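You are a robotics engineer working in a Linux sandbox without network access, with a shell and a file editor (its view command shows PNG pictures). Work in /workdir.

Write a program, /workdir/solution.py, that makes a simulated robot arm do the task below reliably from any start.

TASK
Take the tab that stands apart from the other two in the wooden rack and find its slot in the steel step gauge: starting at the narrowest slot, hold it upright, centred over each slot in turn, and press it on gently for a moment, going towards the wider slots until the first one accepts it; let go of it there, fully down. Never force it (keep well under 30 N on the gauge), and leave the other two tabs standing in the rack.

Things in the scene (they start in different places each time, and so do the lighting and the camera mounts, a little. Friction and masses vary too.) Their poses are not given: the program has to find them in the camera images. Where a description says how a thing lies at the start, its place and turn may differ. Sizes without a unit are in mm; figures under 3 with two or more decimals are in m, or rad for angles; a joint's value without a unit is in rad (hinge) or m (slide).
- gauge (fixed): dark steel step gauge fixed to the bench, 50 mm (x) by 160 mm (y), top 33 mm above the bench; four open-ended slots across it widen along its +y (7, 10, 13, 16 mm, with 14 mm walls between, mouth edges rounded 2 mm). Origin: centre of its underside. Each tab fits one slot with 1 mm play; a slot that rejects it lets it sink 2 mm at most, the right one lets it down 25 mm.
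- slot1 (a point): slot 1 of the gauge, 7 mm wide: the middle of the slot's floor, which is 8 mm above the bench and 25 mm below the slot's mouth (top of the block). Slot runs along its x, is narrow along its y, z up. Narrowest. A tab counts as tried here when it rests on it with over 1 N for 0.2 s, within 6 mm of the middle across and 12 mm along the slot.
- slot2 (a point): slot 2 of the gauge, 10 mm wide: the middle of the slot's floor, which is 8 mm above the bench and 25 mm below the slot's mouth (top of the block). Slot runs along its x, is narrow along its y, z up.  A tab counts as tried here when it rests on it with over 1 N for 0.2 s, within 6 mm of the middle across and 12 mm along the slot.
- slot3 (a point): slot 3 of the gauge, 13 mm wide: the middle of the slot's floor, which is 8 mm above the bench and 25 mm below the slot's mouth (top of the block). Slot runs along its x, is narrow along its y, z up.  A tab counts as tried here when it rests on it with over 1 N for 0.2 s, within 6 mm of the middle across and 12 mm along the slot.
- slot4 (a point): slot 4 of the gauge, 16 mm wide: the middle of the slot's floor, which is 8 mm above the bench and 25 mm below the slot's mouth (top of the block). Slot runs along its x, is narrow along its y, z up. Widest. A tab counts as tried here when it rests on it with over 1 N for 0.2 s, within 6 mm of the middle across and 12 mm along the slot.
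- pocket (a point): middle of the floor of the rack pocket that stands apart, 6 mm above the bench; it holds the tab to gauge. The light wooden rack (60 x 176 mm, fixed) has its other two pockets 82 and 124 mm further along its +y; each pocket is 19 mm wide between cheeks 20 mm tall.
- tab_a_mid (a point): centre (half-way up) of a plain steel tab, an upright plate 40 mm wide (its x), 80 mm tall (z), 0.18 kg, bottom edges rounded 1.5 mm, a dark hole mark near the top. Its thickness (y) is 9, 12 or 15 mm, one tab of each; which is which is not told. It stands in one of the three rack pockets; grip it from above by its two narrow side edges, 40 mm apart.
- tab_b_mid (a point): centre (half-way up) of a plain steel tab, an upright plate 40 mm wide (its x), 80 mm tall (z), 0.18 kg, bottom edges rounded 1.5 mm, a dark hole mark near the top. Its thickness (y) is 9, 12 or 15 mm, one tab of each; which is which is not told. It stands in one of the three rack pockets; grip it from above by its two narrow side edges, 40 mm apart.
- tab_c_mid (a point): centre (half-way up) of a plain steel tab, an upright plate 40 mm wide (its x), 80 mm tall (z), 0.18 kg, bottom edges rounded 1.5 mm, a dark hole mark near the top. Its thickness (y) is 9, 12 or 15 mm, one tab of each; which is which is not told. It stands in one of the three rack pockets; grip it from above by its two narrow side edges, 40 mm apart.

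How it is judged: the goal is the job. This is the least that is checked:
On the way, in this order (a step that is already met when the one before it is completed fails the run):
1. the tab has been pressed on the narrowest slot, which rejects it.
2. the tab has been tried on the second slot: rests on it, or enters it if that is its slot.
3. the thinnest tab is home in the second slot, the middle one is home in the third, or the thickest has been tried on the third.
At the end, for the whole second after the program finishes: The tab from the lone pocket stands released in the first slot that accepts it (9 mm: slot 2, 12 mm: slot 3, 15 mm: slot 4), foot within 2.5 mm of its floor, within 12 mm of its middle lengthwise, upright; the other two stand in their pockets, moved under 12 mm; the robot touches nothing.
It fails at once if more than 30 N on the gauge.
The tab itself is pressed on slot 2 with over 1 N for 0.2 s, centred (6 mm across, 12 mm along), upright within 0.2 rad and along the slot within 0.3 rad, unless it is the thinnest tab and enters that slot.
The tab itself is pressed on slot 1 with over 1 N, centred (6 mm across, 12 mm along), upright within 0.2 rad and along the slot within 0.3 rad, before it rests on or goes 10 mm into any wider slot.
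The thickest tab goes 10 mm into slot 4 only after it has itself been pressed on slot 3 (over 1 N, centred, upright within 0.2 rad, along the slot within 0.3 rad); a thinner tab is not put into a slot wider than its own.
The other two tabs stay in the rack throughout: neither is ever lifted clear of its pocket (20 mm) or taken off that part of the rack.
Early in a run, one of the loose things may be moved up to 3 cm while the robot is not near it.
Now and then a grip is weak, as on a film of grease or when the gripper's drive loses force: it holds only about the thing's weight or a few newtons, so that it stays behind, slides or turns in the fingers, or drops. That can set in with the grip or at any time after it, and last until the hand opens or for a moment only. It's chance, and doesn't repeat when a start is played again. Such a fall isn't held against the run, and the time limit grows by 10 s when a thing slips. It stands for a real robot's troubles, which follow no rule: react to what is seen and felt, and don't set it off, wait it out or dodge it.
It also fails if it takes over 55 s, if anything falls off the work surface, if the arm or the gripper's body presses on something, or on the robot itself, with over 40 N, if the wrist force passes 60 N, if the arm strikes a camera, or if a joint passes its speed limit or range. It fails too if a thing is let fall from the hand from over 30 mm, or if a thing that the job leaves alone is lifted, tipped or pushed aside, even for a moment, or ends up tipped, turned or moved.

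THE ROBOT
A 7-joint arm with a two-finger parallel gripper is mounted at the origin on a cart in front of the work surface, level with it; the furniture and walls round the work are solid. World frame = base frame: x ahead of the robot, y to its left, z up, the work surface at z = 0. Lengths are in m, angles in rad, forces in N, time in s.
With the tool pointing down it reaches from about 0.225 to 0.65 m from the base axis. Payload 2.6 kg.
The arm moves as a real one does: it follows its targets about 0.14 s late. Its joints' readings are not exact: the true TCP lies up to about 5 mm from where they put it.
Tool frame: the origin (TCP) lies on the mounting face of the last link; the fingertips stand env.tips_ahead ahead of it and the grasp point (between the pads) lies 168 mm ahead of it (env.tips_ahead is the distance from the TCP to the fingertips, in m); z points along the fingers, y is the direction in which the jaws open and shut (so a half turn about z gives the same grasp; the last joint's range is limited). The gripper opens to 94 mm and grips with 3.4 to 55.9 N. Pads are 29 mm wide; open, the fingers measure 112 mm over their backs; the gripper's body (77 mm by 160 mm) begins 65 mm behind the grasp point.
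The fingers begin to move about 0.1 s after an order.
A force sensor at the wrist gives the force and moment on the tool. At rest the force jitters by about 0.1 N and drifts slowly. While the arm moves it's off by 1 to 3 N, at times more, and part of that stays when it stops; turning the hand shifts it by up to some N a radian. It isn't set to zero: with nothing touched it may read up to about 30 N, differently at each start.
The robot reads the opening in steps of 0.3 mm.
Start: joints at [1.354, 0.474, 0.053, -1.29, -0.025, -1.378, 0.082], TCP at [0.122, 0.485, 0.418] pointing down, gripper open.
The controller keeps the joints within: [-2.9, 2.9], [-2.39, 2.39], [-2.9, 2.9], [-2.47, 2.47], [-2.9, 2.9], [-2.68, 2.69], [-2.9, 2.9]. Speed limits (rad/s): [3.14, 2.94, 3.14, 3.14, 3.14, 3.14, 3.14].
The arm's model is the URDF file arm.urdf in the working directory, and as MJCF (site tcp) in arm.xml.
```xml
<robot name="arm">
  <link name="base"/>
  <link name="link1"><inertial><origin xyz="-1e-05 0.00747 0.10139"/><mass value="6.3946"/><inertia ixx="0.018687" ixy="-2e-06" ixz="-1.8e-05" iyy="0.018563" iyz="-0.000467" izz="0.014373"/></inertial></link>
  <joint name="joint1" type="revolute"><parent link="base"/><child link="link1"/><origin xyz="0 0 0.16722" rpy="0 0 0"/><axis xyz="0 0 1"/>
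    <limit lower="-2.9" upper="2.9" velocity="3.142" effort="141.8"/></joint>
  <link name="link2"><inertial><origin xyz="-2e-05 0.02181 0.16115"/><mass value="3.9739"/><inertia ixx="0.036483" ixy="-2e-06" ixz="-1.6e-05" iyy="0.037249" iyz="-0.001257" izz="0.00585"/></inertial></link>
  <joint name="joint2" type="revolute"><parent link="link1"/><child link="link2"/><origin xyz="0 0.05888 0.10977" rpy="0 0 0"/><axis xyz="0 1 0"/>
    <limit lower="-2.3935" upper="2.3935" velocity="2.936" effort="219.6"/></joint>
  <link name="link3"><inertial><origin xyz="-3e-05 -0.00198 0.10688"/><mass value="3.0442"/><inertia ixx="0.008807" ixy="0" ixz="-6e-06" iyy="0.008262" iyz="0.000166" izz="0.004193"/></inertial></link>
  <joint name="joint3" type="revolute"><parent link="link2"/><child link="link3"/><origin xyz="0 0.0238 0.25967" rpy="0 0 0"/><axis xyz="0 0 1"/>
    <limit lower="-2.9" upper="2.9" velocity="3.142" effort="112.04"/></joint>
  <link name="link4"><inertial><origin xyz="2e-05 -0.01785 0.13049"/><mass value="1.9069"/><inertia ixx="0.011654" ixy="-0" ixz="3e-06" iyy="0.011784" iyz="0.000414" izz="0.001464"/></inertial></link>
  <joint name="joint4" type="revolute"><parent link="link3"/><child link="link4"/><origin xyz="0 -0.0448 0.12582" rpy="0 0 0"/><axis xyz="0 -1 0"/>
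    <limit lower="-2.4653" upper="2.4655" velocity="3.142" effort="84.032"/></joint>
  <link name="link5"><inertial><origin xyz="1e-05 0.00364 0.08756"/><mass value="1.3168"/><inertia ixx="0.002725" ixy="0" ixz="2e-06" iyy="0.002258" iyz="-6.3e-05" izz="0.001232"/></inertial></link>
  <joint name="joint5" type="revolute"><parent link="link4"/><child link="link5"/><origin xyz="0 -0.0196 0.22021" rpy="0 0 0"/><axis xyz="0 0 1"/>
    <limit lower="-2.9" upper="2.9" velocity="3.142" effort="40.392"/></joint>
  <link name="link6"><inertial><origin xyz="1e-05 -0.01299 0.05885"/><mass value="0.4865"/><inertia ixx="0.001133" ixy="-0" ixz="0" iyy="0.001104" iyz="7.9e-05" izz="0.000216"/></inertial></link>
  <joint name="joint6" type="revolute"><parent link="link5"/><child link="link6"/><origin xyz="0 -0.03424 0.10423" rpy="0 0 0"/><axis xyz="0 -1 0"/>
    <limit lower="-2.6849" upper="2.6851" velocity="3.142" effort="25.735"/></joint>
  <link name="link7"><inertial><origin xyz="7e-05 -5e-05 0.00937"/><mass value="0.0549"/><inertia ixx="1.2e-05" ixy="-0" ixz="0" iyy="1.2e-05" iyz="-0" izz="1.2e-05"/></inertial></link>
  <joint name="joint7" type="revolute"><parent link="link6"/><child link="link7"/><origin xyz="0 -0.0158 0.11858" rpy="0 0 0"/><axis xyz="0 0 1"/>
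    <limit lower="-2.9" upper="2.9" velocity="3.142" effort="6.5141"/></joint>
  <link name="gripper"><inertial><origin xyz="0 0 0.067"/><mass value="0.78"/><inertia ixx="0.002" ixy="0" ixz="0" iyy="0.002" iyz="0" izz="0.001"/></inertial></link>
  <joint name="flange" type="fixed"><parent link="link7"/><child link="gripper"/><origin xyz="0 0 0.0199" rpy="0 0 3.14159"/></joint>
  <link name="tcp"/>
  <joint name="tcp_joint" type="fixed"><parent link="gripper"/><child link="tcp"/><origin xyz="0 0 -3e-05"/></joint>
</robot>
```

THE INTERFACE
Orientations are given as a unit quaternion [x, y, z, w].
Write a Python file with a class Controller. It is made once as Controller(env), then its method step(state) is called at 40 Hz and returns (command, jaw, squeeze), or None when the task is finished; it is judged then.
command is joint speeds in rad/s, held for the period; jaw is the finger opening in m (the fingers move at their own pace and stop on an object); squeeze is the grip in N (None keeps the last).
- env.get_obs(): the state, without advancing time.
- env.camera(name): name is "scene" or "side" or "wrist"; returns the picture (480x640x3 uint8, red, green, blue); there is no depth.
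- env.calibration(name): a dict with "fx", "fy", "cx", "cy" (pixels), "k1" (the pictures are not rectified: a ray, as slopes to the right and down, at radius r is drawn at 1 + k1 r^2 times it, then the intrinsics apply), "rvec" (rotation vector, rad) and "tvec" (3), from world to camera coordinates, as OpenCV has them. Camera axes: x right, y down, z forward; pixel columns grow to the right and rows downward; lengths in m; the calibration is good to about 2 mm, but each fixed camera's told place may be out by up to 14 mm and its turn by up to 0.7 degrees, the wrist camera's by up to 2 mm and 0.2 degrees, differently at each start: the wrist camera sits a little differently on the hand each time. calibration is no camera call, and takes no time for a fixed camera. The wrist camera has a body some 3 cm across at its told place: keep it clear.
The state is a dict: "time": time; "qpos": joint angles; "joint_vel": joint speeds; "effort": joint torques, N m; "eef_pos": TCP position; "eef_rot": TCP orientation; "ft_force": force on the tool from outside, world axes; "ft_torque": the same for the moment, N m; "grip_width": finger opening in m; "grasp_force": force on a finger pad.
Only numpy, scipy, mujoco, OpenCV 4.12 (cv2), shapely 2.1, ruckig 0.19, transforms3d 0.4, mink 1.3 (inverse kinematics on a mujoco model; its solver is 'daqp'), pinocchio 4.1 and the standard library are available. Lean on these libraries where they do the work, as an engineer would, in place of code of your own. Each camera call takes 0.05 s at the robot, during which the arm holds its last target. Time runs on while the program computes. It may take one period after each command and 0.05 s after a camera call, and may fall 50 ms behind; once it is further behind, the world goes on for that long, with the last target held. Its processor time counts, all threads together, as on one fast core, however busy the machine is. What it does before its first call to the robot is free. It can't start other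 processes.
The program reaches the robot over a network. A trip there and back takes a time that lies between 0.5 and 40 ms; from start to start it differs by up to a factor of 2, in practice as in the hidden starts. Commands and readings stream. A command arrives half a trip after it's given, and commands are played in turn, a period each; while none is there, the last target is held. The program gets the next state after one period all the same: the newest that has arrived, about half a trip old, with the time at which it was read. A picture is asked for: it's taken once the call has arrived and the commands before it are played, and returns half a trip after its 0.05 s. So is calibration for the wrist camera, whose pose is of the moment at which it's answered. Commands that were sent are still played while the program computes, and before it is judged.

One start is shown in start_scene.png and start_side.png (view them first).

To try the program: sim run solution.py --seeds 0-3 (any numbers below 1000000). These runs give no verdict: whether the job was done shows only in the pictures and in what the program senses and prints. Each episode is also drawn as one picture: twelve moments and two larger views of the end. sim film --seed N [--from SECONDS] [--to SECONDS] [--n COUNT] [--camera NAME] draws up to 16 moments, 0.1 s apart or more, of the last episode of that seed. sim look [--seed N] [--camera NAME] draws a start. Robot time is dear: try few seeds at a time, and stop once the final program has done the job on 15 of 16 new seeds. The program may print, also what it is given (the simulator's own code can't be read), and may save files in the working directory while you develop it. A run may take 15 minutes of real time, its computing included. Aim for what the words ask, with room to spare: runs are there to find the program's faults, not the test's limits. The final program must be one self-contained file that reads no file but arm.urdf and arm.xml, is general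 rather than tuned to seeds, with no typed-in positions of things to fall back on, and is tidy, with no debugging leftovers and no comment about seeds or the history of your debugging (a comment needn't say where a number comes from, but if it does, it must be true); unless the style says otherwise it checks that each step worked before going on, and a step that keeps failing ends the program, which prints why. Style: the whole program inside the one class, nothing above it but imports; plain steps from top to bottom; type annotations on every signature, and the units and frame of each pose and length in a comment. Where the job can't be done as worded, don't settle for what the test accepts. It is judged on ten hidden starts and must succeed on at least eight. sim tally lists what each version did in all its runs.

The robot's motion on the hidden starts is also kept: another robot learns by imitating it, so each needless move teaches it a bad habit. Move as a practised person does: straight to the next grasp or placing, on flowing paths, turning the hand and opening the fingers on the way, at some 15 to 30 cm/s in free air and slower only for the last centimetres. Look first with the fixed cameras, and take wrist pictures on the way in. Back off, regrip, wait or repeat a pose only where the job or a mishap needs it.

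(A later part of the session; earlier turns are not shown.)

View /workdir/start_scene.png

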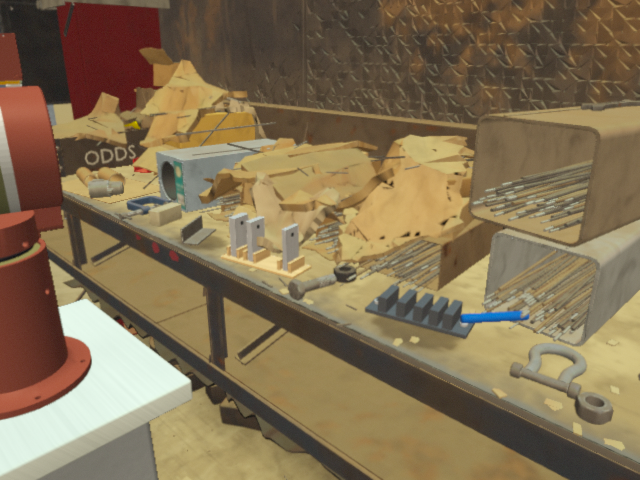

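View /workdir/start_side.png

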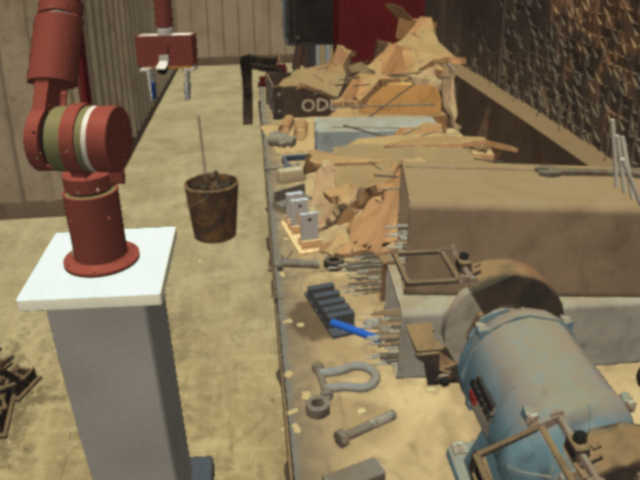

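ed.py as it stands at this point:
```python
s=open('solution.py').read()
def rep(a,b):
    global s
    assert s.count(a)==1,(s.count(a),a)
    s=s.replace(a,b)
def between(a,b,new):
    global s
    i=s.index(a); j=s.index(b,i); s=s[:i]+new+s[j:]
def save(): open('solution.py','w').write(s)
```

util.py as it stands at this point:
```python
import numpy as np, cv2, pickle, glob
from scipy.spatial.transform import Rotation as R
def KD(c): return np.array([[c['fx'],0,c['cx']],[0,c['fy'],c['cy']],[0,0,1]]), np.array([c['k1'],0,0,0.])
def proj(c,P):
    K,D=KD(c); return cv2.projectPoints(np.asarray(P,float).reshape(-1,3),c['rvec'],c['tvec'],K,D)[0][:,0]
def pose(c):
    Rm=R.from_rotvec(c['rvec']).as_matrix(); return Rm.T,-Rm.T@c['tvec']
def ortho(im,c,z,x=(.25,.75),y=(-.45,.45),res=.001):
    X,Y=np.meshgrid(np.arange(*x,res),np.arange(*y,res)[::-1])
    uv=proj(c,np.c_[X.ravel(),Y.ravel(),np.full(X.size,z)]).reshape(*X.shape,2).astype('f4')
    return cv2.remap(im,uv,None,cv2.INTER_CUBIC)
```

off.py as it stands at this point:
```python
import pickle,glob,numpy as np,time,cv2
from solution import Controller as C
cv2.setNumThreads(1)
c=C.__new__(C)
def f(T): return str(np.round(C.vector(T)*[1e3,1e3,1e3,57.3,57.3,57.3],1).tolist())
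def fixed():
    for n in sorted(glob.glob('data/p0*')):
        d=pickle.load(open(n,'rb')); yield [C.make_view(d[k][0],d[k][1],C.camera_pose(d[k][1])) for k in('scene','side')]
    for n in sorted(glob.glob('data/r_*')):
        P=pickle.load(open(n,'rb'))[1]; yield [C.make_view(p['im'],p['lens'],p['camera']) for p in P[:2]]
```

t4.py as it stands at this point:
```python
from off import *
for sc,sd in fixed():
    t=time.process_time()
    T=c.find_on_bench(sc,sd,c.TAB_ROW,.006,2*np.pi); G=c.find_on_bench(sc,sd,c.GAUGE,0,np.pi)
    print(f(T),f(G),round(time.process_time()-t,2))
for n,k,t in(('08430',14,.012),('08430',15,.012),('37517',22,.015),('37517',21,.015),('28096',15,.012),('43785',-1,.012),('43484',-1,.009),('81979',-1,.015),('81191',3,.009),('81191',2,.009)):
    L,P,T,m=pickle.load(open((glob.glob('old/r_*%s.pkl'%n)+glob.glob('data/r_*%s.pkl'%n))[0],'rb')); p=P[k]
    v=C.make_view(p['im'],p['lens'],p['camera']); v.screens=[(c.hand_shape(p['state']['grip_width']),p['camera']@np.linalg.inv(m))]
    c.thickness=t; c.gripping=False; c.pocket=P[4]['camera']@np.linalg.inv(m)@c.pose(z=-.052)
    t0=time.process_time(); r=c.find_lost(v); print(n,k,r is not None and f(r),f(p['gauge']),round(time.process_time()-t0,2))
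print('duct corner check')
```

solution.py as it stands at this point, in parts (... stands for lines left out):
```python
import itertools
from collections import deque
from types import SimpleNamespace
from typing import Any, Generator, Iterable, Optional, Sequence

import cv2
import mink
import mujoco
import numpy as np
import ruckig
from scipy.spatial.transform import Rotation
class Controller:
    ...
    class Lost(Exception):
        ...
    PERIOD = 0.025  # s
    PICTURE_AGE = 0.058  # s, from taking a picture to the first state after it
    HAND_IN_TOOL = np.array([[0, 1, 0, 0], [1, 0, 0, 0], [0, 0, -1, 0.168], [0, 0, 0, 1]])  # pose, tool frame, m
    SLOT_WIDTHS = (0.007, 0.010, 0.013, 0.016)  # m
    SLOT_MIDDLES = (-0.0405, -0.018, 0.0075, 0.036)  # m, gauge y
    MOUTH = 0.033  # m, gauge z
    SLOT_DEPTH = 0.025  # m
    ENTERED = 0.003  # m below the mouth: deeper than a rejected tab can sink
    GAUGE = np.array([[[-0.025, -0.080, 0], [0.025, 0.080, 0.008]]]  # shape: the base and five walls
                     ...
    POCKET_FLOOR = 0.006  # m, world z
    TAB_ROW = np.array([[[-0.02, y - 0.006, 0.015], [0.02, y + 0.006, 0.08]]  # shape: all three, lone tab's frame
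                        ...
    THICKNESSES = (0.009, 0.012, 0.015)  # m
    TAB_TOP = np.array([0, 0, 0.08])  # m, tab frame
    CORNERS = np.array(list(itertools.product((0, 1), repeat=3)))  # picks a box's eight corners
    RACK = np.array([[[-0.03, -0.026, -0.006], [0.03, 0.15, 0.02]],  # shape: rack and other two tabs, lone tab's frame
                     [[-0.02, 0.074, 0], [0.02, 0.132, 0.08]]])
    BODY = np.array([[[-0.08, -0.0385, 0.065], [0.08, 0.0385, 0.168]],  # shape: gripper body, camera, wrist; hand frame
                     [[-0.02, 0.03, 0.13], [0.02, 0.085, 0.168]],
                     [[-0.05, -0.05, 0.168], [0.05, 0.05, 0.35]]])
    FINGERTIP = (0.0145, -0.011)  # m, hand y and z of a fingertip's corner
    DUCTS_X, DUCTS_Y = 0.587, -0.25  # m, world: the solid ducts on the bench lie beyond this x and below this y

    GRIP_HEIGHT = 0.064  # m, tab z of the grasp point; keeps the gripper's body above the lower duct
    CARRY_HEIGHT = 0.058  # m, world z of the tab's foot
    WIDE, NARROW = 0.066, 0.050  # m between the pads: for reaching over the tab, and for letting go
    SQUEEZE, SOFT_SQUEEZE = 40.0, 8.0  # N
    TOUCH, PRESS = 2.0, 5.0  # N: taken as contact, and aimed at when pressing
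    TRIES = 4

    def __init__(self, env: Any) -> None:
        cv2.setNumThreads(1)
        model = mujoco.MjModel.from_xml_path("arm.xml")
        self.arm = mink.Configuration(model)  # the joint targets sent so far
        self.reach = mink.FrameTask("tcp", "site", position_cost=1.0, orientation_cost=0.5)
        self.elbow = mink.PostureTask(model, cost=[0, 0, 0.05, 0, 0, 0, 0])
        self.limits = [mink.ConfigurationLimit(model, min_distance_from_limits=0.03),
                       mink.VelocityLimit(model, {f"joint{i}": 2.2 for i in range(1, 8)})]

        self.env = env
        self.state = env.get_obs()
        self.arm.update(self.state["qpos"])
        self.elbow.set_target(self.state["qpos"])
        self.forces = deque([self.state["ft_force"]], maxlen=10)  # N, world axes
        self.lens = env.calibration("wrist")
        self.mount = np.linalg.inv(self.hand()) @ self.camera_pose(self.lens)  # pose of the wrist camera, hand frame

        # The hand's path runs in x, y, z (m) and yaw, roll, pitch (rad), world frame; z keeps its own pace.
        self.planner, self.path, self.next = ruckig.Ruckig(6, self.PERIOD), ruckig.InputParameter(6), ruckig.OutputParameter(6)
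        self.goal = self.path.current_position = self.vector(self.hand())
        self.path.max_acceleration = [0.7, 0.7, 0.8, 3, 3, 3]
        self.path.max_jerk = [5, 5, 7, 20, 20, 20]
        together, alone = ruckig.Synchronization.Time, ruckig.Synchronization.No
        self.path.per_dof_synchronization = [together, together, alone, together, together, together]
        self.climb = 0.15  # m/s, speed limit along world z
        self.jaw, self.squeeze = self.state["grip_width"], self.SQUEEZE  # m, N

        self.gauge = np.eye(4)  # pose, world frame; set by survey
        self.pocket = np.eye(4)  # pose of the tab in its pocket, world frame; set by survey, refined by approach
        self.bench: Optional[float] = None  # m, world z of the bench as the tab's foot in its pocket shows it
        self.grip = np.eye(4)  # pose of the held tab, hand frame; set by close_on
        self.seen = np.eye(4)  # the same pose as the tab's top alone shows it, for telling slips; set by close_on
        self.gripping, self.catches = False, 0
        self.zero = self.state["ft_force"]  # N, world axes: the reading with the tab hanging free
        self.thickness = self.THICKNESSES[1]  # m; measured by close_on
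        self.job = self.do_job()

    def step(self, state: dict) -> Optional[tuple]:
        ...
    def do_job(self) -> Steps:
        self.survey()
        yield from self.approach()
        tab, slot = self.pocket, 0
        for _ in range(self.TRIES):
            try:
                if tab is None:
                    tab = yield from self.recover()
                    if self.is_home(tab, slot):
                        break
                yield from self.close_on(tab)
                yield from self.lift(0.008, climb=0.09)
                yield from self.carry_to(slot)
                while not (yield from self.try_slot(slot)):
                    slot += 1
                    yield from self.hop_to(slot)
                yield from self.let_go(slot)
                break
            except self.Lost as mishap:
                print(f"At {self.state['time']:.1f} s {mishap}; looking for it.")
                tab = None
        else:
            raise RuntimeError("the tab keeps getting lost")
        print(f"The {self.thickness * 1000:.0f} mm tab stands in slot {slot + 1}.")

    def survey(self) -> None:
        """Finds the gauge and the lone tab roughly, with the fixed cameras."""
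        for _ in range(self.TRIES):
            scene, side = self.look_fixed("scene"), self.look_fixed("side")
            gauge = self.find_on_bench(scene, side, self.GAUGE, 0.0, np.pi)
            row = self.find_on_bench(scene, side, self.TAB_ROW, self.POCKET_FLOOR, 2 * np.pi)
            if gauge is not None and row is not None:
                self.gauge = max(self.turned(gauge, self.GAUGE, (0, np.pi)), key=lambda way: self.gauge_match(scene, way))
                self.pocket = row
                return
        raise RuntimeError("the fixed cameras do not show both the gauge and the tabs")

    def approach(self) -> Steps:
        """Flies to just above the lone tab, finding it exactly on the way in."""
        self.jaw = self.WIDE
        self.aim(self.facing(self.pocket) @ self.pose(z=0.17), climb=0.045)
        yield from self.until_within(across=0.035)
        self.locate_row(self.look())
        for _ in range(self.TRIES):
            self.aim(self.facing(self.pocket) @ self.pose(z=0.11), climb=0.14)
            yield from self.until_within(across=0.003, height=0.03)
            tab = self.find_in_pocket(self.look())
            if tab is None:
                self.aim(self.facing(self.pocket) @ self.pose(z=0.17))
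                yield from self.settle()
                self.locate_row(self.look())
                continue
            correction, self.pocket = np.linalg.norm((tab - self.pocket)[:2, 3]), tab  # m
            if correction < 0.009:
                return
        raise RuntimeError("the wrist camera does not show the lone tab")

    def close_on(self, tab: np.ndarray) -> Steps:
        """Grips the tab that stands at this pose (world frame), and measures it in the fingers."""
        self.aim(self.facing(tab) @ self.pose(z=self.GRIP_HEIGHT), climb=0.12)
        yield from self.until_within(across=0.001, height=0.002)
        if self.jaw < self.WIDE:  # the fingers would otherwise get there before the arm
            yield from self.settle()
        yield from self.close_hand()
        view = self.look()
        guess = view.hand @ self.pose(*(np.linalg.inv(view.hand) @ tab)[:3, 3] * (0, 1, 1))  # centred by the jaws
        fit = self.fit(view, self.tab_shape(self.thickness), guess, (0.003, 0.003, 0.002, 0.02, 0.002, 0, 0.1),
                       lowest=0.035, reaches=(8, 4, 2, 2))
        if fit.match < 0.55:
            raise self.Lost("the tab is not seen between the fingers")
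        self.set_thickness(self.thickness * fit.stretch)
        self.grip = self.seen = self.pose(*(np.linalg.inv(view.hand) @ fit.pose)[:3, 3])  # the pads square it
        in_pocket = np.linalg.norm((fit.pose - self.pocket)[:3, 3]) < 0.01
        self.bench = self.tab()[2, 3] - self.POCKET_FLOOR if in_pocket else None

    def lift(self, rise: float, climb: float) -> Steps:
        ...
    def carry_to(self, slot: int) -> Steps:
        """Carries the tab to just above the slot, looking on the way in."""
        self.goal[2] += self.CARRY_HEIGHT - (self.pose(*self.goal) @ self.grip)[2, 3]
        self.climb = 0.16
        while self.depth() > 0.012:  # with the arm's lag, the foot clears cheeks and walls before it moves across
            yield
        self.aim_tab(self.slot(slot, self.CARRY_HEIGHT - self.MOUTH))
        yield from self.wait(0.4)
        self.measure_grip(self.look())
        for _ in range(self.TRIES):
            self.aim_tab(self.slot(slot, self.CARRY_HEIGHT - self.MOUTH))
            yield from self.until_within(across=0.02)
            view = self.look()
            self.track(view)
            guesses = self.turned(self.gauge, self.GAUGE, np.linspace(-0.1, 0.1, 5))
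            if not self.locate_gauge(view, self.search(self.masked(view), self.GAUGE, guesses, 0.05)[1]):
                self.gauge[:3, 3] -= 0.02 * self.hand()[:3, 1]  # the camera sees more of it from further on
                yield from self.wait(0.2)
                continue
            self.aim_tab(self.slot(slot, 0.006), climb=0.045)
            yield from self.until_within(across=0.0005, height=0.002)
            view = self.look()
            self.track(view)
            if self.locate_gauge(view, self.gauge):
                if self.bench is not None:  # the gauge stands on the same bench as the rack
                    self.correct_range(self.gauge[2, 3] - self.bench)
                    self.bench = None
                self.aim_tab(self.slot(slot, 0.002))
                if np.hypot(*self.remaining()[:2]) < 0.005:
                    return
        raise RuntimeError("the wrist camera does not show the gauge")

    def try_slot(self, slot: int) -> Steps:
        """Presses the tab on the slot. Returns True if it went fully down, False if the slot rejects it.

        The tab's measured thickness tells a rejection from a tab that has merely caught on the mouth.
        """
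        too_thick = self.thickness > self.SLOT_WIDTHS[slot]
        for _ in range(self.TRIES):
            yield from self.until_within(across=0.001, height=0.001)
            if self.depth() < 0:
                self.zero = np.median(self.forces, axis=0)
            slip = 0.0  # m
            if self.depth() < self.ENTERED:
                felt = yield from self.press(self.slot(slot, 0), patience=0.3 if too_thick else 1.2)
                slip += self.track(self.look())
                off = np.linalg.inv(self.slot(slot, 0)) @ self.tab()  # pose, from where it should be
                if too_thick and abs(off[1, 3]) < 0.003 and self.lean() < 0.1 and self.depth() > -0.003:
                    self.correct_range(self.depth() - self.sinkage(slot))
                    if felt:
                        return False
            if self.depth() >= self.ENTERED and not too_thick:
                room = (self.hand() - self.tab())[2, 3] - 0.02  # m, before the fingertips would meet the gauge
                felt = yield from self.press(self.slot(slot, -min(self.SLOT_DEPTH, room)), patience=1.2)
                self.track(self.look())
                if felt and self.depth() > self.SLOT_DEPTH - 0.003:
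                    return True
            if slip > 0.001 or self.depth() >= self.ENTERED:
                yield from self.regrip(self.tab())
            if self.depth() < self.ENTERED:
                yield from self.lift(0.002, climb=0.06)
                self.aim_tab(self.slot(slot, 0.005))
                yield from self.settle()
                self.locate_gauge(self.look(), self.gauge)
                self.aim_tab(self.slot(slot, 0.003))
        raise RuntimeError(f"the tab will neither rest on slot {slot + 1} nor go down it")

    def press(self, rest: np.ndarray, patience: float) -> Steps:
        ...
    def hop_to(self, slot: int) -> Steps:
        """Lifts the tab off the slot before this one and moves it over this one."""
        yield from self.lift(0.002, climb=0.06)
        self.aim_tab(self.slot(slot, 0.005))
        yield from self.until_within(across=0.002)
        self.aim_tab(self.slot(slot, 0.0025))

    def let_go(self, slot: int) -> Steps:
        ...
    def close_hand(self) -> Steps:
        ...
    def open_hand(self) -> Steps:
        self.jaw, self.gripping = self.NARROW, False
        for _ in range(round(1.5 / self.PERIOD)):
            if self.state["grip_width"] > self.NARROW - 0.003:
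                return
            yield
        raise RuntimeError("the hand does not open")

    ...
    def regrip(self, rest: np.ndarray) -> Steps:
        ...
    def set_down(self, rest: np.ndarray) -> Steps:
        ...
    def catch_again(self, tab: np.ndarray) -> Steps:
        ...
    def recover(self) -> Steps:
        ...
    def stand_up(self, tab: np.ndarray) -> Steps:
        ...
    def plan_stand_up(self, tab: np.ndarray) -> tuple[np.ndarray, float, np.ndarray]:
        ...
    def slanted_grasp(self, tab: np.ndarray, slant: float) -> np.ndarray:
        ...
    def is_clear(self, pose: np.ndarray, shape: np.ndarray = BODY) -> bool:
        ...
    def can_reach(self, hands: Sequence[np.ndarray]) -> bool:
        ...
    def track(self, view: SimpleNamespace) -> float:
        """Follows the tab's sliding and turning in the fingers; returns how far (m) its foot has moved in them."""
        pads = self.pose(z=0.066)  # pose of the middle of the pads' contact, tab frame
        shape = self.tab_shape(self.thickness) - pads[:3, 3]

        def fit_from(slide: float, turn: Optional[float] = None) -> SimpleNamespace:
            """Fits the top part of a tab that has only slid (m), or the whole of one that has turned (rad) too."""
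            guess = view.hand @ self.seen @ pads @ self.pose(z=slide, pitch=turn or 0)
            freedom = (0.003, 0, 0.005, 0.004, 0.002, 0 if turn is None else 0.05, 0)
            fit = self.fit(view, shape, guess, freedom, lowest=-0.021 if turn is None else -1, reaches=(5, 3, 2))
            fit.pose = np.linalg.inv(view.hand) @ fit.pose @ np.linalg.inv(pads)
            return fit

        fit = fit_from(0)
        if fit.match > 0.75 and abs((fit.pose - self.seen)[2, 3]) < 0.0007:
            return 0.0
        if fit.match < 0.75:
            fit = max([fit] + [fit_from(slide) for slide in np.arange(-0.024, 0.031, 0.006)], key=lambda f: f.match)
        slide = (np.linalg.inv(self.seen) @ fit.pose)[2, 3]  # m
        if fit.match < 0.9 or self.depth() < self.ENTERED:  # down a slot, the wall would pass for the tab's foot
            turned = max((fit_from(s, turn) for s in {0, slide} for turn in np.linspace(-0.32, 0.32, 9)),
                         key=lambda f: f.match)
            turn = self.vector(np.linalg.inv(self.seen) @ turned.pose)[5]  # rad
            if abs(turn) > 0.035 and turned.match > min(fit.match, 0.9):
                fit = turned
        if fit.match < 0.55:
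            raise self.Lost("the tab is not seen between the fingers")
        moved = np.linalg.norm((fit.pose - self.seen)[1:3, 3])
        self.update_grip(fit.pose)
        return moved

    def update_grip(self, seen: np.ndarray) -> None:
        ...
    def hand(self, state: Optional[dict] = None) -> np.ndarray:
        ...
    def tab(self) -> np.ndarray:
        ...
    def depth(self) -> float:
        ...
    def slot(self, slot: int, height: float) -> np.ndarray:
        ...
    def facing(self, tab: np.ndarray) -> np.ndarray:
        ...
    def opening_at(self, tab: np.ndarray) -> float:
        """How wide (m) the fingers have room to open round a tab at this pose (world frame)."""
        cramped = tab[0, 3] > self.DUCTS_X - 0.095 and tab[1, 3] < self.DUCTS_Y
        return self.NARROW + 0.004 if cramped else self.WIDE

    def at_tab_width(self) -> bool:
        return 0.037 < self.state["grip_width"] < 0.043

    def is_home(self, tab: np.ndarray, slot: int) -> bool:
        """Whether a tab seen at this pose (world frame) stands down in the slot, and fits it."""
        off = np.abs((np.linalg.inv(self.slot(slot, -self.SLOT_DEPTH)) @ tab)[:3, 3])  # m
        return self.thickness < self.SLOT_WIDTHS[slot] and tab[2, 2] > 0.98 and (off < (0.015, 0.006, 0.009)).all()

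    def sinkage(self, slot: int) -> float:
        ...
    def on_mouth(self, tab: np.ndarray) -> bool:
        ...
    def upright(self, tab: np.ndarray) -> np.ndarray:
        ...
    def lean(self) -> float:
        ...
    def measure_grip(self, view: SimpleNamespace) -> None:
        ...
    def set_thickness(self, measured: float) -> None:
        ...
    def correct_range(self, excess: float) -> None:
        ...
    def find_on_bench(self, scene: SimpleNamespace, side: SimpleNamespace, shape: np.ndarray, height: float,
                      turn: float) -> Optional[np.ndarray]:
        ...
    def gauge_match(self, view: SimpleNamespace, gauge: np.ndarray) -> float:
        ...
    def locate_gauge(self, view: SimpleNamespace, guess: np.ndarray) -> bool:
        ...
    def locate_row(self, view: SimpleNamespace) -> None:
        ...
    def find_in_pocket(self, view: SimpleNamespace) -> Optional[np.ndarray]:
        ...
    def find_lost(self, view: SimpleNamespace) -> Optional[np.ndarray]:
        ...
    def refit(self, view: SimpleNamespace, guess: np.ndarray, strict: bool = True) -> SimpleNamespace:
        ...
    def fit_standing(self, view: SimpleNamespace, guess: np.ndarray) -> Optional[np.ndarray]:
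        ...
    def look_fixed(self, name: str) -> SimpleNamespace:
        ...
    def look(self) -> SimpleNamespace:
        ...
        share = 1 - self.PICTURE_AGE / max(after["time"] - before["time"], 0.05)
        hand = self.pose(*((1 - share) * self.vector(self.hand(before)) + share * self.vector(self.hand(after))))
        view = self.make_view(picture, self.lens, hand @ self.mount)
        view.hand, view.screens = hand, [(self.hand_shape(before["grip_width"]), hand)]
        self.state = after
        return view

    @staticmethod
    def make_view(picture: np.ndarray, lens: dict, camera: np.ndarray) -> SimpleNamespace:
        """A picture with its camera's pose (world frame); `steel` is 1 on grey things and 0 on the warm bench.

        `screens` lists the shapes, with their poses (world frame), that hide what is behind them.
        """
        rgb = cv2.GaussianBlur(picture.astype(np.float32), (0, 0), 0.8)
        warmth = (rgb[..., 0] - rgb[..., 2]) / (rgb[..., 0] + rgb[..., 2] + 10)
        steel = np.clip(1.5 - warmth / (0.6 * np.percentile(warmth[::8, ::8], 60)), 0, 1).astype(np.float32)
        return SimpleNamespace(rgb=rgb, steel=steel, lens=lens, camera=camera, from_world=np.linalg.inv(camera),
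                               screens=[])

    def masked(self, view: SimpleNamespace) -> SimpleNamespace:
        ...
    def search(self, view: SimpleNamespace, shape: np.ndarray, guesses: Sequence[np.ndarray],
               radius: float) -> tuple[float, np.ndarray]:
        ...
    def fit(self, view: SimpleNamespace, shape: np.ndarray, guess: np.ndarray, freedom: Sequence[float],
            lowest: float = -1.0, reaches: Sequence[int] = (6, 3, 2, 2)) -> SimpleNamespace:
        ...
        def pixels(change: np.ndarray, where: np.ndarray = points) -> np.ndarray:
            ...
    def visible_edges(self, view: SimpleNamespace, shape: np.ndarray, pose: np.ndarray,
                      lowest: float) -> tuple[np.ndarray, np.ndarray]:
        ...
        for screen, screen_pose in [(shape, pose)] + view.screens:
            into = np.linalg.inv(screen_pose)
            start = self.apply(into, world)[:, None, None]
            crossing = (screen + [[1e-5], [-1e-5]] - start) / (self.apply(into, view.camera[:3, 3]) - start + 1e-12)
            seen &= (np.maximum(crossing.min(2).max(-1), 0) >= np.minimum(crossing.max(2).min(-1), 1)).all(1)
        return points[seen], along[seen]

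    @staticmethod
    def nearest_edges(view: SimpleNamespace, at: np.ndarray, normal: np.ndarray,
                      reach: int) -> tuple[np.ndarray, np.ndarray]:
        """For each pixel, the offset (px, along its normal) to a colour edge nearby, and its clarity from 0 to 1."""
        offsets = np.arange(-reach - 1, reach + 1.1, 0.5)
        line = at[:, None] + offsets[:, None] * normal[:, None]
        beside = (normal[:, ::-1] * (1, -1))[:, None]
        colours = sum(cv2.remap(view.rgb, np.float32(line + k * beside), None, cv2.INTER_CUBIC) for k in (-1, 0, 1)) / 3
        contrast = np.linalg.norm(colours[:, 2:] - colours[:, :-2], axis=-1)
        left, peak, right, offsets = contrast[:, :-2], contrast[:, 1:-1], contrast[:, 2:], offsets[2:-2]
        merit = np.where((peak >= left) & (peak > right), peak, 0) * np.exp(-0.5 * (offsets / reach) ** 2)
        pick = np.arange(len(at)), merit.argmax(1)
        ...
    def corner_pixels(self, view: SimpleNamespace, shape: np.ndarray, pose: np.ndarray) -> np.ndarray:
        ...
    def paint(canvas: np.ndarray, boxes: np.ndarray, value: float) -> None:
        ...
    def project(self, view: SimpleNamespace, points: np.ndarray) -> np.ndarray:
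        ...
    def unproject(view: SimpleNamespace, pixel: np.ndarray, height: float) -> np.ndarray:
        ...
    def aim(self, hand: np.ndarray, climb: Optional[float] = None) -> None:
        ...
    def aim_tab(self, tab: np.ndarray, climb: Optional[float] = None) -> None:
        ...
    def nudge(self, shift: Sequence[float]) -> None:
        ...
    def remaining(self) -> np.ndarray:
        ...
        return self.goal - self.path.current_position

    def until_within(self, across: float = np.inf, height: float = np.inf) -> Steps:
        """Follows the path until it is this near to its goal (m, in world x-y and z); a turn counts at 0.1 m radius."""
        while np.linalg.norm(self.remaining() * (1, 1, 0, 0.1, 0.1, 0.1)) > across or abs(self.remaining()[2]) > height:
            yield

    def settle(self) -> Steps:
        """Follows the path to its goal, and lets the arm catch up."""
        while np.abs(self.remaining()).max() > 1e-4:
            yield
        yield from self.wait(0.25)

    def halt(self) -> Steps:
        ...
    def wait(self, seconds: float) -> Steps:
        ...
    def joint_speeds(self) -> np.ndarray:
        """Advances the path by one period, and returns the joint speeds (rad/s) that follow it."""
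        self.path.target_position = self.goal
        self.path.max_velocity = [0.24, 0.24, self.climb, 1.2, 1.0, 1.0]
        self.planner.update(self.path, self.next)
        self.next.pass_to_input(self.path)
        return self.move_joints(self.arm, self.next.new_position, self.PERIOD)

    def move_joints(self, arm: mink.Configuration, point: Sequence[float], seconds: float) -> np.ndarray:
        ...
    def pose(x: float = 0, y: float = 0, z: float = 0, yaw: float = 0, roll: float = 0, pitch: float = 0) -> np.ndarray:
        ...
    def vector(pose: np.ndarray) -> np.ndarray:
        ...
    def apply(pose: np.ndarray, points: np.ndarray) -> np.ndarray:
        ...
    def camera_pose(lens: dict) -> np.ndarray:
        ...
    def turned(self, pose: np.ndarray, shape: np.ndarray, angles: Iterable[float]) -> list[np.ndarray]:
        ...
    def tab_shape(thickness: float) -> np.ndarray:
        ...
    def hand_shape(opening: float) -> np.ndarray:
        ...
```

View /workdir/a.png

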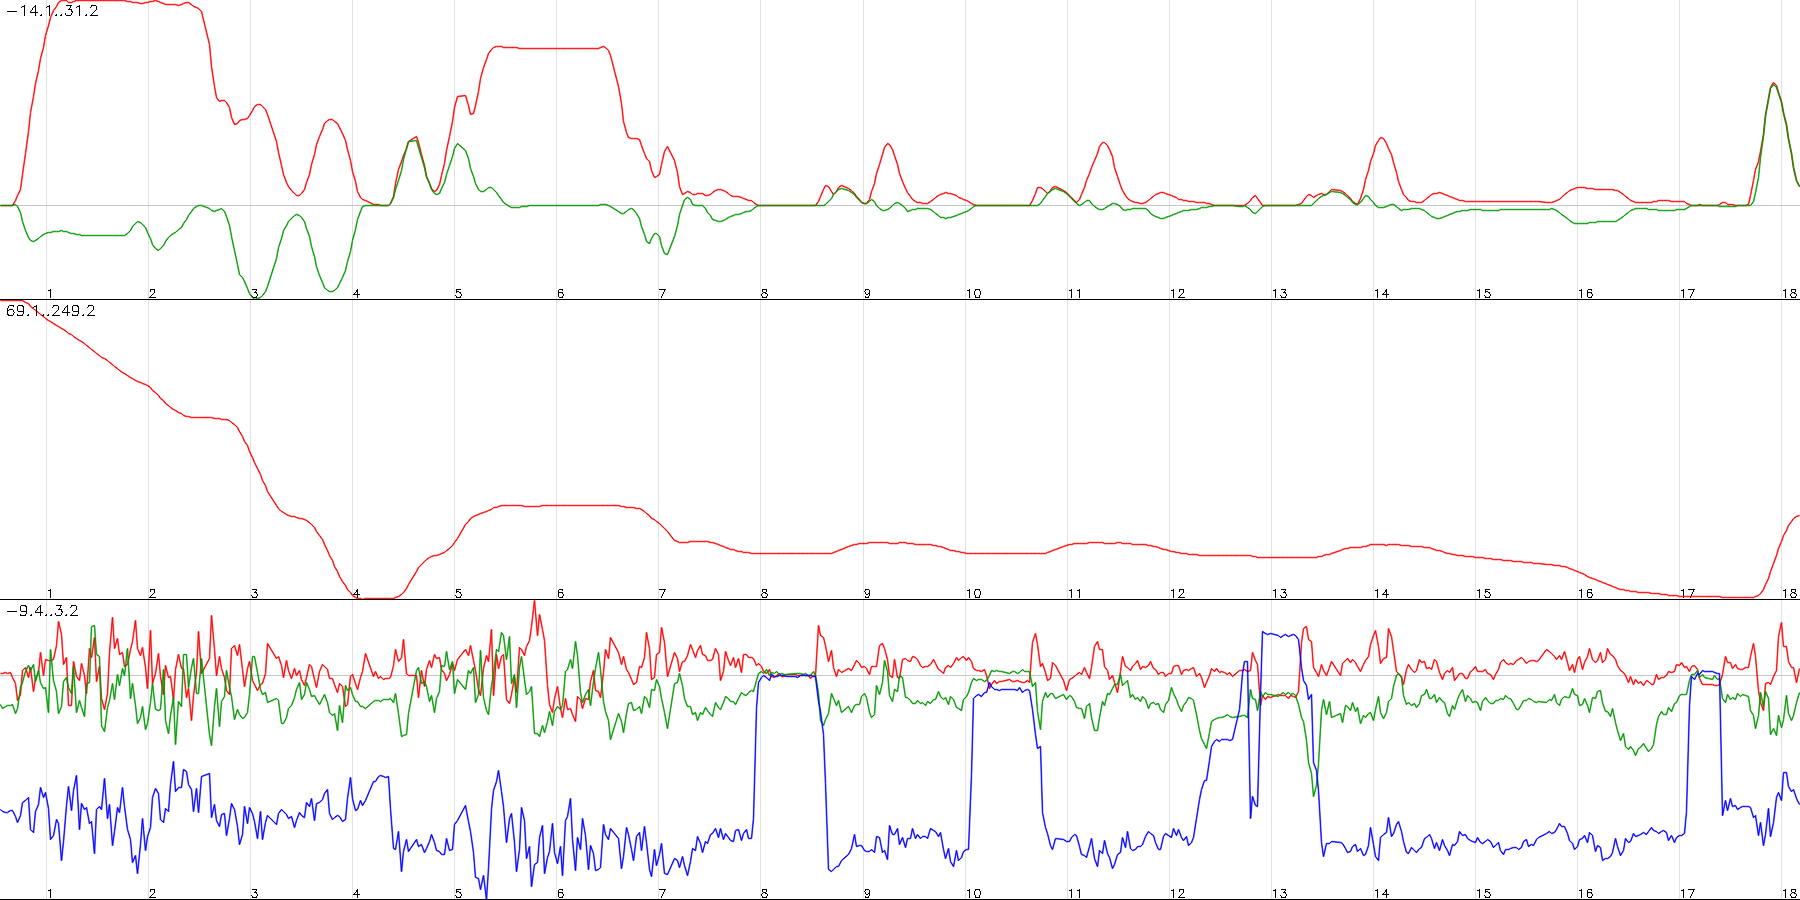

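```bash
cd /workdir; python3 - <<'E'
from ed import *
rep("from typing import Any, Generator,","from typing import Any, Callable, Generator,")
rep("@ self.pose(z=0.17), climb=0.045)","@ self.pose(z=0.17), climb=0.038)")
rep('''self.pose(z=0.11), climb=0.14)
            yield from self.until_within(across=0.003, height=0.03)''','''self.pose(z=0.11), climb=0.08)
            yield from self.until_within(across=0.006, height=0.035)''')
rep("self.lift(0.008, climb=0.09)","self.lift(0.035, check_at=0.005)")
import ed
ed.s=ed.s.replace("self.lift(0.002, climb=0.06)","self.lift(0.007, check_at=0.002)")
between("    def lift(","            yield from self.settle()\n            self.track(self.look())\n            if self.on_mouth",'''    def lift(self, height: float, check_at: float) -> Steps:
        """Starts the tab `height` m up (world z), and checks after `check_at` m that it is coming along."""
        for _ in range(self.TRIES):
            rest = self.tab()  # pose, world frame
            self.goal[2], self.climb = self.hand()[2, 3] + height, 0.06
            yield from self.until(lambda: self.tab()[2, 3] > rest[2, 3] + check_at, "the hand does not rise")
            if self.track(self.look()) < 0.001 and self.state["grasp_force"] > self.SQUEEZE / 2:
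                return
            self.goal[2] = min(self.goal[2], self.path.current_position[2] + 0.006)
''')
rep('''        while self.depth() > 0.012:  # with the arm's lag, the foot clears cheeks and walls before it moves across
            yield
''','''        # With the arm's lag, the foot is then clear of the pocket's cheeks before it starts across.
        yield from self.until(lambda: self.depth() < 0.012, "the hand does not rise")
''')
rep('''        for _ in range(round(1.5 / self.PERIOD)):
            if self.state["grip_width"] > self.NARROW - 0.003:
                return
            yield
        raise RuntimeError("the hand does not open")
''','''        yield from self.until(lambda: self.state["grip_width"] > self.NARROW - 0.003, "the hand does not open")
''')
rep('''    def settle(self)''','''    def until(self, condition: Callable[[], bool], failure: str) -> Steps:
        """Waits up to 2 s for the condition, and otherwise ends the program with this message."""
        for _ in range(round(2 / self.PERIOD)):
            if condition():
                return
            yield
        raise RuntimeError(failure)

    def settle(self)''')
rep('''        in_pocket = np.linalg.norm((fit.pose - self.pocket)[:3, 3]) < 0.01
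        self.bench = self.tab()[2, 3] - self.POCKET_FLOOR if in_pocket else None
''','''        floor = self.POCKET_FLOOR if self.is_over(tab, self.RACK, self.pocket) else 0.0  # m above the bench
        self.bench = None if self.is_over(tab, self.GAUGE, self.gauge) else self.tab()[2, 3] - floor
''')
rep('''    def is_home(''','''    @staticmethod
    def is_over(tab: np.ndarray, shape: np.ndarray, pose: np.ndarray) -> bool:
        """Whether the tab's foot is over the base of the shape (both poses in the world frame)."""
        foot = (np.linalg.inv(pose) @ tab)[:2, 3]  # m, the shape's frame
        return bool(((foot > shape[0, 0, :2]) & (foot < shape[0, 1, :2])).all())

    def is_home(''')
rep("CARRY_HEIGHT = 0.058","CARRY_HEIGHT = 0.062")
rep("# m, world z of the bench as the tab's foot in its pocket shows it","# m, world z of the bench, going by where the tab's foot stood")
rep("# the same pose as the tab's top alone shows it, for telling slips; set by close_on","# the same without the range correction, as the camera shows it; set by close_on")
rep('''        self.planner, self.path, self.next = ruckig.Ruckig(6, self.PERIOD), ruckig.InputParameter(6), ruckig.OutputParameter(6)
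''','''        self.planner = ruckig.Ruckig(6, self.PERIOD)
        self.path, self.next = ruckig.InputParameter(6), ruckig.OutputParameter(6)
''')
rep("[0.7, 0.7, 0.8, 3, 3, 3]","[0.7, 0.7, 0.8, 3, 3, 3]  # m/s^2, rad/s^2")
rep("[5, 5, 7, 20, 20, 20]","[5, 5, 7, 20, 20, 20]  # m/s^3, rad/s^3")
rep("[0.24, 0.24, self.climb, 1.2, 1.0, 1.0]","[0.23, 0.23, self.climb, 1.2, 1.0, 1.0]  # m/s, rad/s")
rep("        tab, slot = self.pocket, 0\n","        tab, slot = self.pocket, 0  # pose of the standing tab, world frame; index of the slot to try next\n")
rep("        if fit.match < 0.9 or self.depth() < self.ENTERED:","        if fit.match < 0.9 or self.depth() < self.ENTERED:")
rep('''                self.gauge = max(self.turned(gauge, self.GAUGE, (0, np.pi)), key=lambda way: self.gauge_match(scene, way))
                self.pocket = row
''','''                ways = self.turned(gauge, self.GAUGE, (0, np.pi))
                self.gauge, self.pocket = max(ways, key=lambda way: self.gauge_match(scene, way)), row
''')
save()
from util import *
from off import C
ims=[]
for n,k in(('28096',9),('37517',9),('81979',9),('92412',9),('06802',9)):
    p=pickle.load(open(glob.glob('old/r_*%s.pkl'%n)[0],'rb'))[1][k]; W=np.linalg.inv(p['camera'])
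    cal=dict(p['lens'],rvec=R.from_matrix(W[:3,:3]).as_rotvec(),tvec=W[:3,3])
    im=ortho(p['im'],cal,.13,x=(.53,.63),y=(-.41,-.26),res=.0003)
    for x in(.568,.587): cv2.line(im,(int((x-.53)/.0003),0),(int((x-.53)/.0003),499),(255,0,0))
    ims.append(im)
cv2.imwrite('a.png',np.hstack(ims)[...,::-1])
E
awk 'length>120{print FILENAME": "FNR": "length}' solution.py; python3 -m pyflakes solution.py; wc -l solution.py; sed -n 243,280p solution.py; sed -n 520,720p solution.py
```

View /workdir/a.png

```text
solution.py: 667: 121
solution.py: 711: 121
solution.py: 712: 123
solution.py: 894: 121
solution.py: 1008: 123
1008 solution.py
    def try_slot(self, slot: int) -> Steps:
        """Presses the tab on the slot. Returns True if it went fully down, False if the slot rejects it.

        The tab's measured thickness tells a rejection from a tab that has merely caught on the mouth.
        """
        too_thick = self.thickness > self.SLOT_WIDTHS[slot]
        for _ in range(self.TRIES):
            yield from self.until_within(across=0.001, height=0.001)
            if self.depth() < 0:
                self.zero = np.median(self.forces, axis=0)
            slip = 0.0  # m
            if self.depth() < self.ENTERED:
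                felt = yield from self.press(self.slot(slot, 0), patience=0.3 if too_thick else 1.2)
                slip += self.track(self.look())
                off = np.linalg.inv(self.slot(slot, 0)) @ self.tab()  # pose, from where it should be
                if too_thick and abs(off[1, 3]) < 0.003 and self.lean() < 0.1 and self.depth() > -0.003:
                    self.correct_range(self.depth() - self.sinkage(slot))
                    if felt:
                        return False
            if self.depth() >= self.ENTERED and not too_thick:
                room = (self.hand() - self.tab())[2, 3] - 0.02  # m, before the fingertips would meet the gauge
                felt = yield from self.press(self.slot(slot, -min(self.SLOT_DEPTH, room)), patience=1.2)
                self.track(self.look())
                if felt and self.depth() > self.SLOT_DEPTH - 0.003:
                    return True
            if slip > 0.001 or self.depth() >= self.ENTERED:
                yield from self.regrip(self.tab())
            if self.depth() < self.ENTERED:
                yield from self.lift(0.007, check_at=0.002)
                self.aim_tab(self.slot(slot, 0.005))
                yield from self.settle()
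                self.locate_gauge(self.look(), self.gauge)
                self.aim_tab(self.slot(slot, 0.003))
        raise RuntimeError(f"the tab will neither rest on slot {slot + 1} nor go down it")

    def press(self, rest: np.ndarray, patience: float) -> Steps:
        """Lowers the tab gently towards the pose `rest` (world frame), yielding to sideways forces.

        fit = fit_from(0)
        if fit.match > 0.75 and abs((fit.pose - self.seen)[2, 3]) < 0.0007:
            return 0.0
        if fit.match < 0.75:
            fit = max([fit] + [fit_from(slide) for slide in np.arange(-0.024, 0.031, 0.006)], key=lambda f: f.match)
        slide = (np.linalg.inv(self.seen) @ fit.pose)[2, 3]  # m
        if fit.match < 0.9 or self.depth() < self.ENTERED:  # down a slot, the wall would pass for the tab's foot
            turned = max((fit_from(s, turn) for s in {0, slide} for turn in np.linspace(-0.32, 0.32, 9)),
                         key=lambda f: f.match)
            turn = self.vector(np.linalg.inv(self.seen) @ turned.pose)[5]  # rad
            if abs(turn) > 0.035 and turned.match > min(fit.match, 0.9):
                fit = turned
        if fit.match < 0.55:
            raise self.Lost("the tab is not seen between the fingers")
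        moved = np.linalg.norm((fit.pose - self.seen)[1:3, 3])
        self.update_grip(fit.pose)
        return moved

    def update_grip(self, seen: np.ndarray) -> None:
        """Moves the tab in the fingers to where it is now seen (pose, hand frame), keeping the range correction."""
        self.grip, self.seen = seen @ np.linalg.inv(self.seen) @ self.grip, seen

    # ---------------------------------------------------------------- where things are

    def hand(self, state: Optional[dict] = None) -> np.ndarray:
        """The hand's pose, world frame."""
        state = state or self.state
        tool = np.eye(4)
        tool[:3, :3], tool[:3, 3] = Rotation.from_quat(state["eef_rot"]).as_matrix(), state["eef_pos"]
        return tool @ self.HAND_IN_TOOL

    def tab(self) -> np.ndarray:
        """The held tab's pose, world frame."""
        return self.hand() @ self.grip

    def depth(self) -> float:
        """How far the held tab's foot is below the slots' mouths (m, along gauge z)."""
        return self.MOUTH - (np.linalg.inv(self.gauge) @ self.tab())[2, 3]

    def slot(self, slot: int, height: float) -> np.ndarray:
        """The pose (world frame) of a tab centred over the slot, its foot `height` m above the mouth."""
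        return self.facing(self.gauge @ self.pose(y=self.SLOT_MIDDLES[slot], z=self.MOUTH + height))

    def facing(self, tab: np.ndarray) -> np.ndarray:
        """The tab's pose (world frame) or its half turn: the one that the last joint can reach with less turning."""
        heading = np.arctan2(tab[1, 3], tab[0, 3]) - 0.35  # rad, world frame
        return tab if tab[:2, 0] @ (np.cos(heading), np.sin(heading)) > 0 else tab @ self.pose(yaw=np.pi)

    def opening_at(self, tab: np.ndarray) -> float:
        """How wide (m) the fingers have room to open round a tab at this pose (world frame)."""
        cramped = tab[0, 3] > self.DUCTS_X - 0.095 and tab[1, 3] < self.DUCTS_Y
        return self.NARROW + 0.004 if cramped else self.WIDE

    def at_tab_width(self) -> bool:
        return 0.037 < self.state["grip_width"] < 0.043

    @staticmethod
    def is_over(tab: np.ndarray, shape: np.ndarray, pose: np.ndarray) -> bool:
        """Whether the tab's foot is over the base of the shape (both poses in the world frame)."""
        foot = (np.linalg.inv(pose) @ tab)[:2, 3]  # m, the shape's frame
        return bool(((foot > shape[0, 0, :2]) & (foot < shape[0, 1, :2])).all())

    def is_home(self, tab: np.ndarray, slot: int) -> bool:
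        """Whether a tab seen at this pose (world frame) stands down in the slot, and fits it."""
        off = np.abs((np.linalg.inv(self.slot(slot, -self.SLOT_DEPTH)) @ tab)[:3, 3])  # m
        return self.thickness < self.SLOT_WIDTHS[slot] and tab[2, 2] > 0.98 and (off < (0.015, 0.006, 0.009)).all()

    def sinkage(self, slot: int) -> float:
        """How far (m) the rounded edges let the tab sink into a slot that is too narrow for it."""
        radii = 0.002 + 0.0015  # m
        apart = np.clip((self.SLOT_WIDTHS[slot] - self.thickness) / 2 + radii, 0, radii)  # m, between their centres
        return radii - np.sqrt(radii ** 2 - apart ** 2)

    def on_mouth(self, tab: np.ndarray) -> bool:
        """Whether a tab resting at this pose (world frame) is on top of the gauge."""
        return -self.ENTERED < tab[2, 3] - self.slot(0, 0)[2, 3] < 0.006

    def upright(self, tab: np.ndarray) -> np.ndarray:
        """The tab's pose (world frame), stood upright about its foot."""
        return self.pose(*self.vector(tab)[:4])

    def lean(self) -> float:
        """How far (rad) the held tab is from upright."""
        return np.arccos(min(self.tab()[2, 2], 1))

    def measure_grip(self, view: SimpleNamespace) -> None:
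        """Refines the tab's pose in the fingers from a view that shows its foot against the bench."""
        self.track(view)
        fit = self.fit(view, self.tab_shape(self.thickness), view.hand @ self.grip,
                       (0.003, 0.005, 0.008, 0.004, 0.002, 0.003, 0), reaches=(3, 2, 2))
        if fit.match > 0.9:
            grip = np.linalg.inv(view.hand) @ fit.pose
            if self.bench is not None:
                self.bench += (grip - self.grip)[2, 3]
            self.grip = self.seen = grip

    def set_thickness(self, measured: float) -> None:
        """Notes which of the three thicknesses (m) the tab has."""
        self.thickness = min(self.THICKNESSES, key=lambda thickness: abs(thickness - measured))

    def correct_range(self, excess: float) -> None:
        """A picture gives direction well and range less well: moves the tab's foot `excess` m up its line of sight."""
        sight = self.mount[:3, 3] - self.grip[:3, 3]  # m, hand frame
        self.grip = self.pose(*sight * np.clip(excess, -0.005, 0.005) / sight[2]) @ self.grip

    def find_on_bench(self, scene: SimpleNamespace, side: SimpleNamespace, shape: np.ndarray, height: float,
                      turn: float) -> Optional[np.ndarray]:
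        """Tries the shape all over the arm's reach, its origin at world z `height` (m), turned by up to `turn` (rad).

        Returns the pose (world frame) that both cameras agree on best, averaged over the two.
        """
        rough = []
        for x, y in itertools.product(np.arange(0.3, 0.65, 0.15), np.arange(-0.45, 0.46, 0.15)):
            guess = self.pose(x, y - shape[..., 1].mean(), height)
            score, pose = self.search(scene, shape, self.turned(guess, shape, np.arange(0, turn, 0.3)), 0.08)
            if 0.225 < np.hypot(*pose[:2, 3]) < 0.7:
                rough.append((score, pose))
        best = (0.0, None)
        for _, pose in sorted(rough, key=lambda found: -found[0])[:5]:
            turns = np.add.outer((0, np.pi), np.linspace(-0.2, 0.2, 9)).ravel()
            score, pose = self.search(scene, shape, self.turned(pose, shape, turns), 0.04)
            side_score, side_pose = self.search(side, shape, [pose], 0.04)
            if score + side_score / 2 > best[0]:
                pose[:2, 3] += (side_pose - pose)[:2, 3] / 2 if side_score > 0.5 else 0
                best = (score + side_score / 2, pose)
        return best[1] if best[0] > 0.75 else None

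    def gauge_match(self, view: SimpleNamespace, gauge: np.ndarray) -> float:
        """How well a fixed camera's view agrees with the gauge near this pose (world frame), from 0 to 1."""
        gauge = self.search(view, self.GAUGE, [gauge], 0.03)[1]
        return self.fit(view, self.GAUGE, gauge, (0.01, 0.01, 0, 0.1, 0, 0, 0), reaches=(4, 2, 2)).match

    def locate_gauge(self, view: SimpleNamespace, guess: np.ndarray) -> bool:
        """Fits the gauge in a wrist view near this pose (world frame), and tells whether that worked."""
        fits = [self.fit(self.masked(view), self.GAUGE, way, (0.01, 0.01, 0.006, 0.1, 0.002, 0.002, 0))
                for way in self.turned(guess, self.GAUGE, (0, np.pi))]
        fit = fits[1] if fits[1].match > fits[0].match + 0.1 else fits[0]
        if fit.match > 0.65:
            self.gauge = fit.pose
        return fit.match > 0.65

    def locate_row(self, view: SimpleNamespace) -> None:
        """Places the lone pocket by the row of three tabs in a wrist view."""
        guesses = self.turned(self.pocket, self.TAB_ROW, np.linspace(-0.12, 0.12, 7))
        self.pocket = self.search(view, self.TAB_ROW, guesses, 0.075)[1]

    def find_in_pocket(self, view: SimpleNamespace) -> Optional[np.ndarray]:
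        """The pose (world frame) of an upright tab within some 35 mm of the lone pocket, if the wrist view shows one."""
        shape = self.TAB_ROW[:1]
        _, guess = self.search(view, shape, self.turned(self.pocket, shape, np.linspace(-0.15, 0.15, 5)), 0.035)
        fit = self.fit(view, self.tab_shape(0.012), guess, (0.01, 0.01, 0.003, 0.2, 0, 0, 0.3), lowest=0.035)
        if fit.match < 0.55:
            return None
        self.set_thickness(0.012 * fit.stretch)
        return fit.pose

    def find_lost(self, view: SimpleNamespace) -> Optional[np.ndarray]:
        """The pose (world frame) of the tab, standing or lying, found by the bright face that it turns upwards."""
        dimmest = view.rgb.min(-1)
        bright = view.steel * np.clip(3 * (dimmest / np.percentile(dimmest[::8, ::8], 70) - 1.2), 0, 1)
        for screen, pose in view.screens + [(self.RACK[1:] + [[-0.01], [0.01]], self.pocket)]:
            self.paint(bright, self.corner_pixels(view, screen, pose), 0.0)
        faces = SimpleNamespace(**{**vars(view), "steel": bright})
        whole = self.tab_shape(self.thickness)
        top = np.maximum(whole, (-1, -1, 0.079))
        _, _, stats, centres = cv2.connectedComponentsWithStats((bright > 0.5).astype(np.uint8))
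        best = (0.0, None)
        for centre in centres[1:][stats[1:, cv2.CC_STAT_AREA] > 250]:
            for (shape, pitch, middle), support in itertools.product(
                    ((top, 0, 0.08), (whole, np.pi / 2, self.thickness / 2)), (0.003, 0.018, self.MOUTH)):
                place = self.unproject(view, centre, support + middle)  # m, world frame
                guess = self.pose(*place, pitch=pitch) @ self.pose(*-shape.mean((0, 1)))
                score, guess = self.search(faces, shape, self.turned(guess, shape, np.arange(0, np.pi, 0.13)), 0.02)
                if score > 0.4 and 0.225 < np.hypot(*place[:2]) < 0.7:
                    fit = self.refit(view, guess, strict=False)
                    best = max(best, (score + fit.match * (fit.match > 0.6), fit.pose), key=lambda found: found[0])
        if best[0] < 1.1:
            return None
        tab = best[1]
        if tab[2, 2] < 0.7:  # the hole mark tells a lying tab's top from its foot
            face = np.sign(tab[2, 1]) * self.thickness / 2
            marks = self.project(view, self.apply(tab, np.array([[0, face, 0.065], [0, face, 0.015]])))
            near_top, near_foot = (cv2.getRectSubPix(dimmest, (9, 9), tuple(mark)).min() for mark in marks)
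            if near_foot < near_top:
                tab = tab @ self.pose(z=0.08, roll=np.pi)
        return tab

    def refit(self, view: SimpleNamespace, guess: np.ndarray, strict: bool = True) -> SimpleNamespace:
        """Fits the tab, at any slant, near this pose (world frame); if `strict`, it counts as lost when that fails."""
        standing = guess[2, 2] > 0.99 and not self.gripping
        middle = self.pose(z=0.04)  # pose, tab frame
        fit = max((self.fit(view, self.tab_shape(self.thickness) - middle[:3, 3], guess @ middle @ self.pose(pitch=tilt),
                            (0.008, 0.008, 0.008, 0.1, 0, 0, 0) if standing else (0.008, 0.008, 0.008, 0.03, 0.1, 0.03, 0),
                            lowest=0.005 if standing else -1, reaches=(8, 4, 2, 2))
                   for tilt in ((0,) if standing else (0, -0.2, 0.2))), key=lambda f: f.match)
        if strict and fit.match < 0.6:
            raise self.Lost("the tab is not seen where it was")
        fit.pose = fit.pose @ np.linalg.inv(middle)
        return fit

    def fit_standing(self, view: SimpleNamespace, guess: np.ndarray) -> Optional[np.ndarray]:
```

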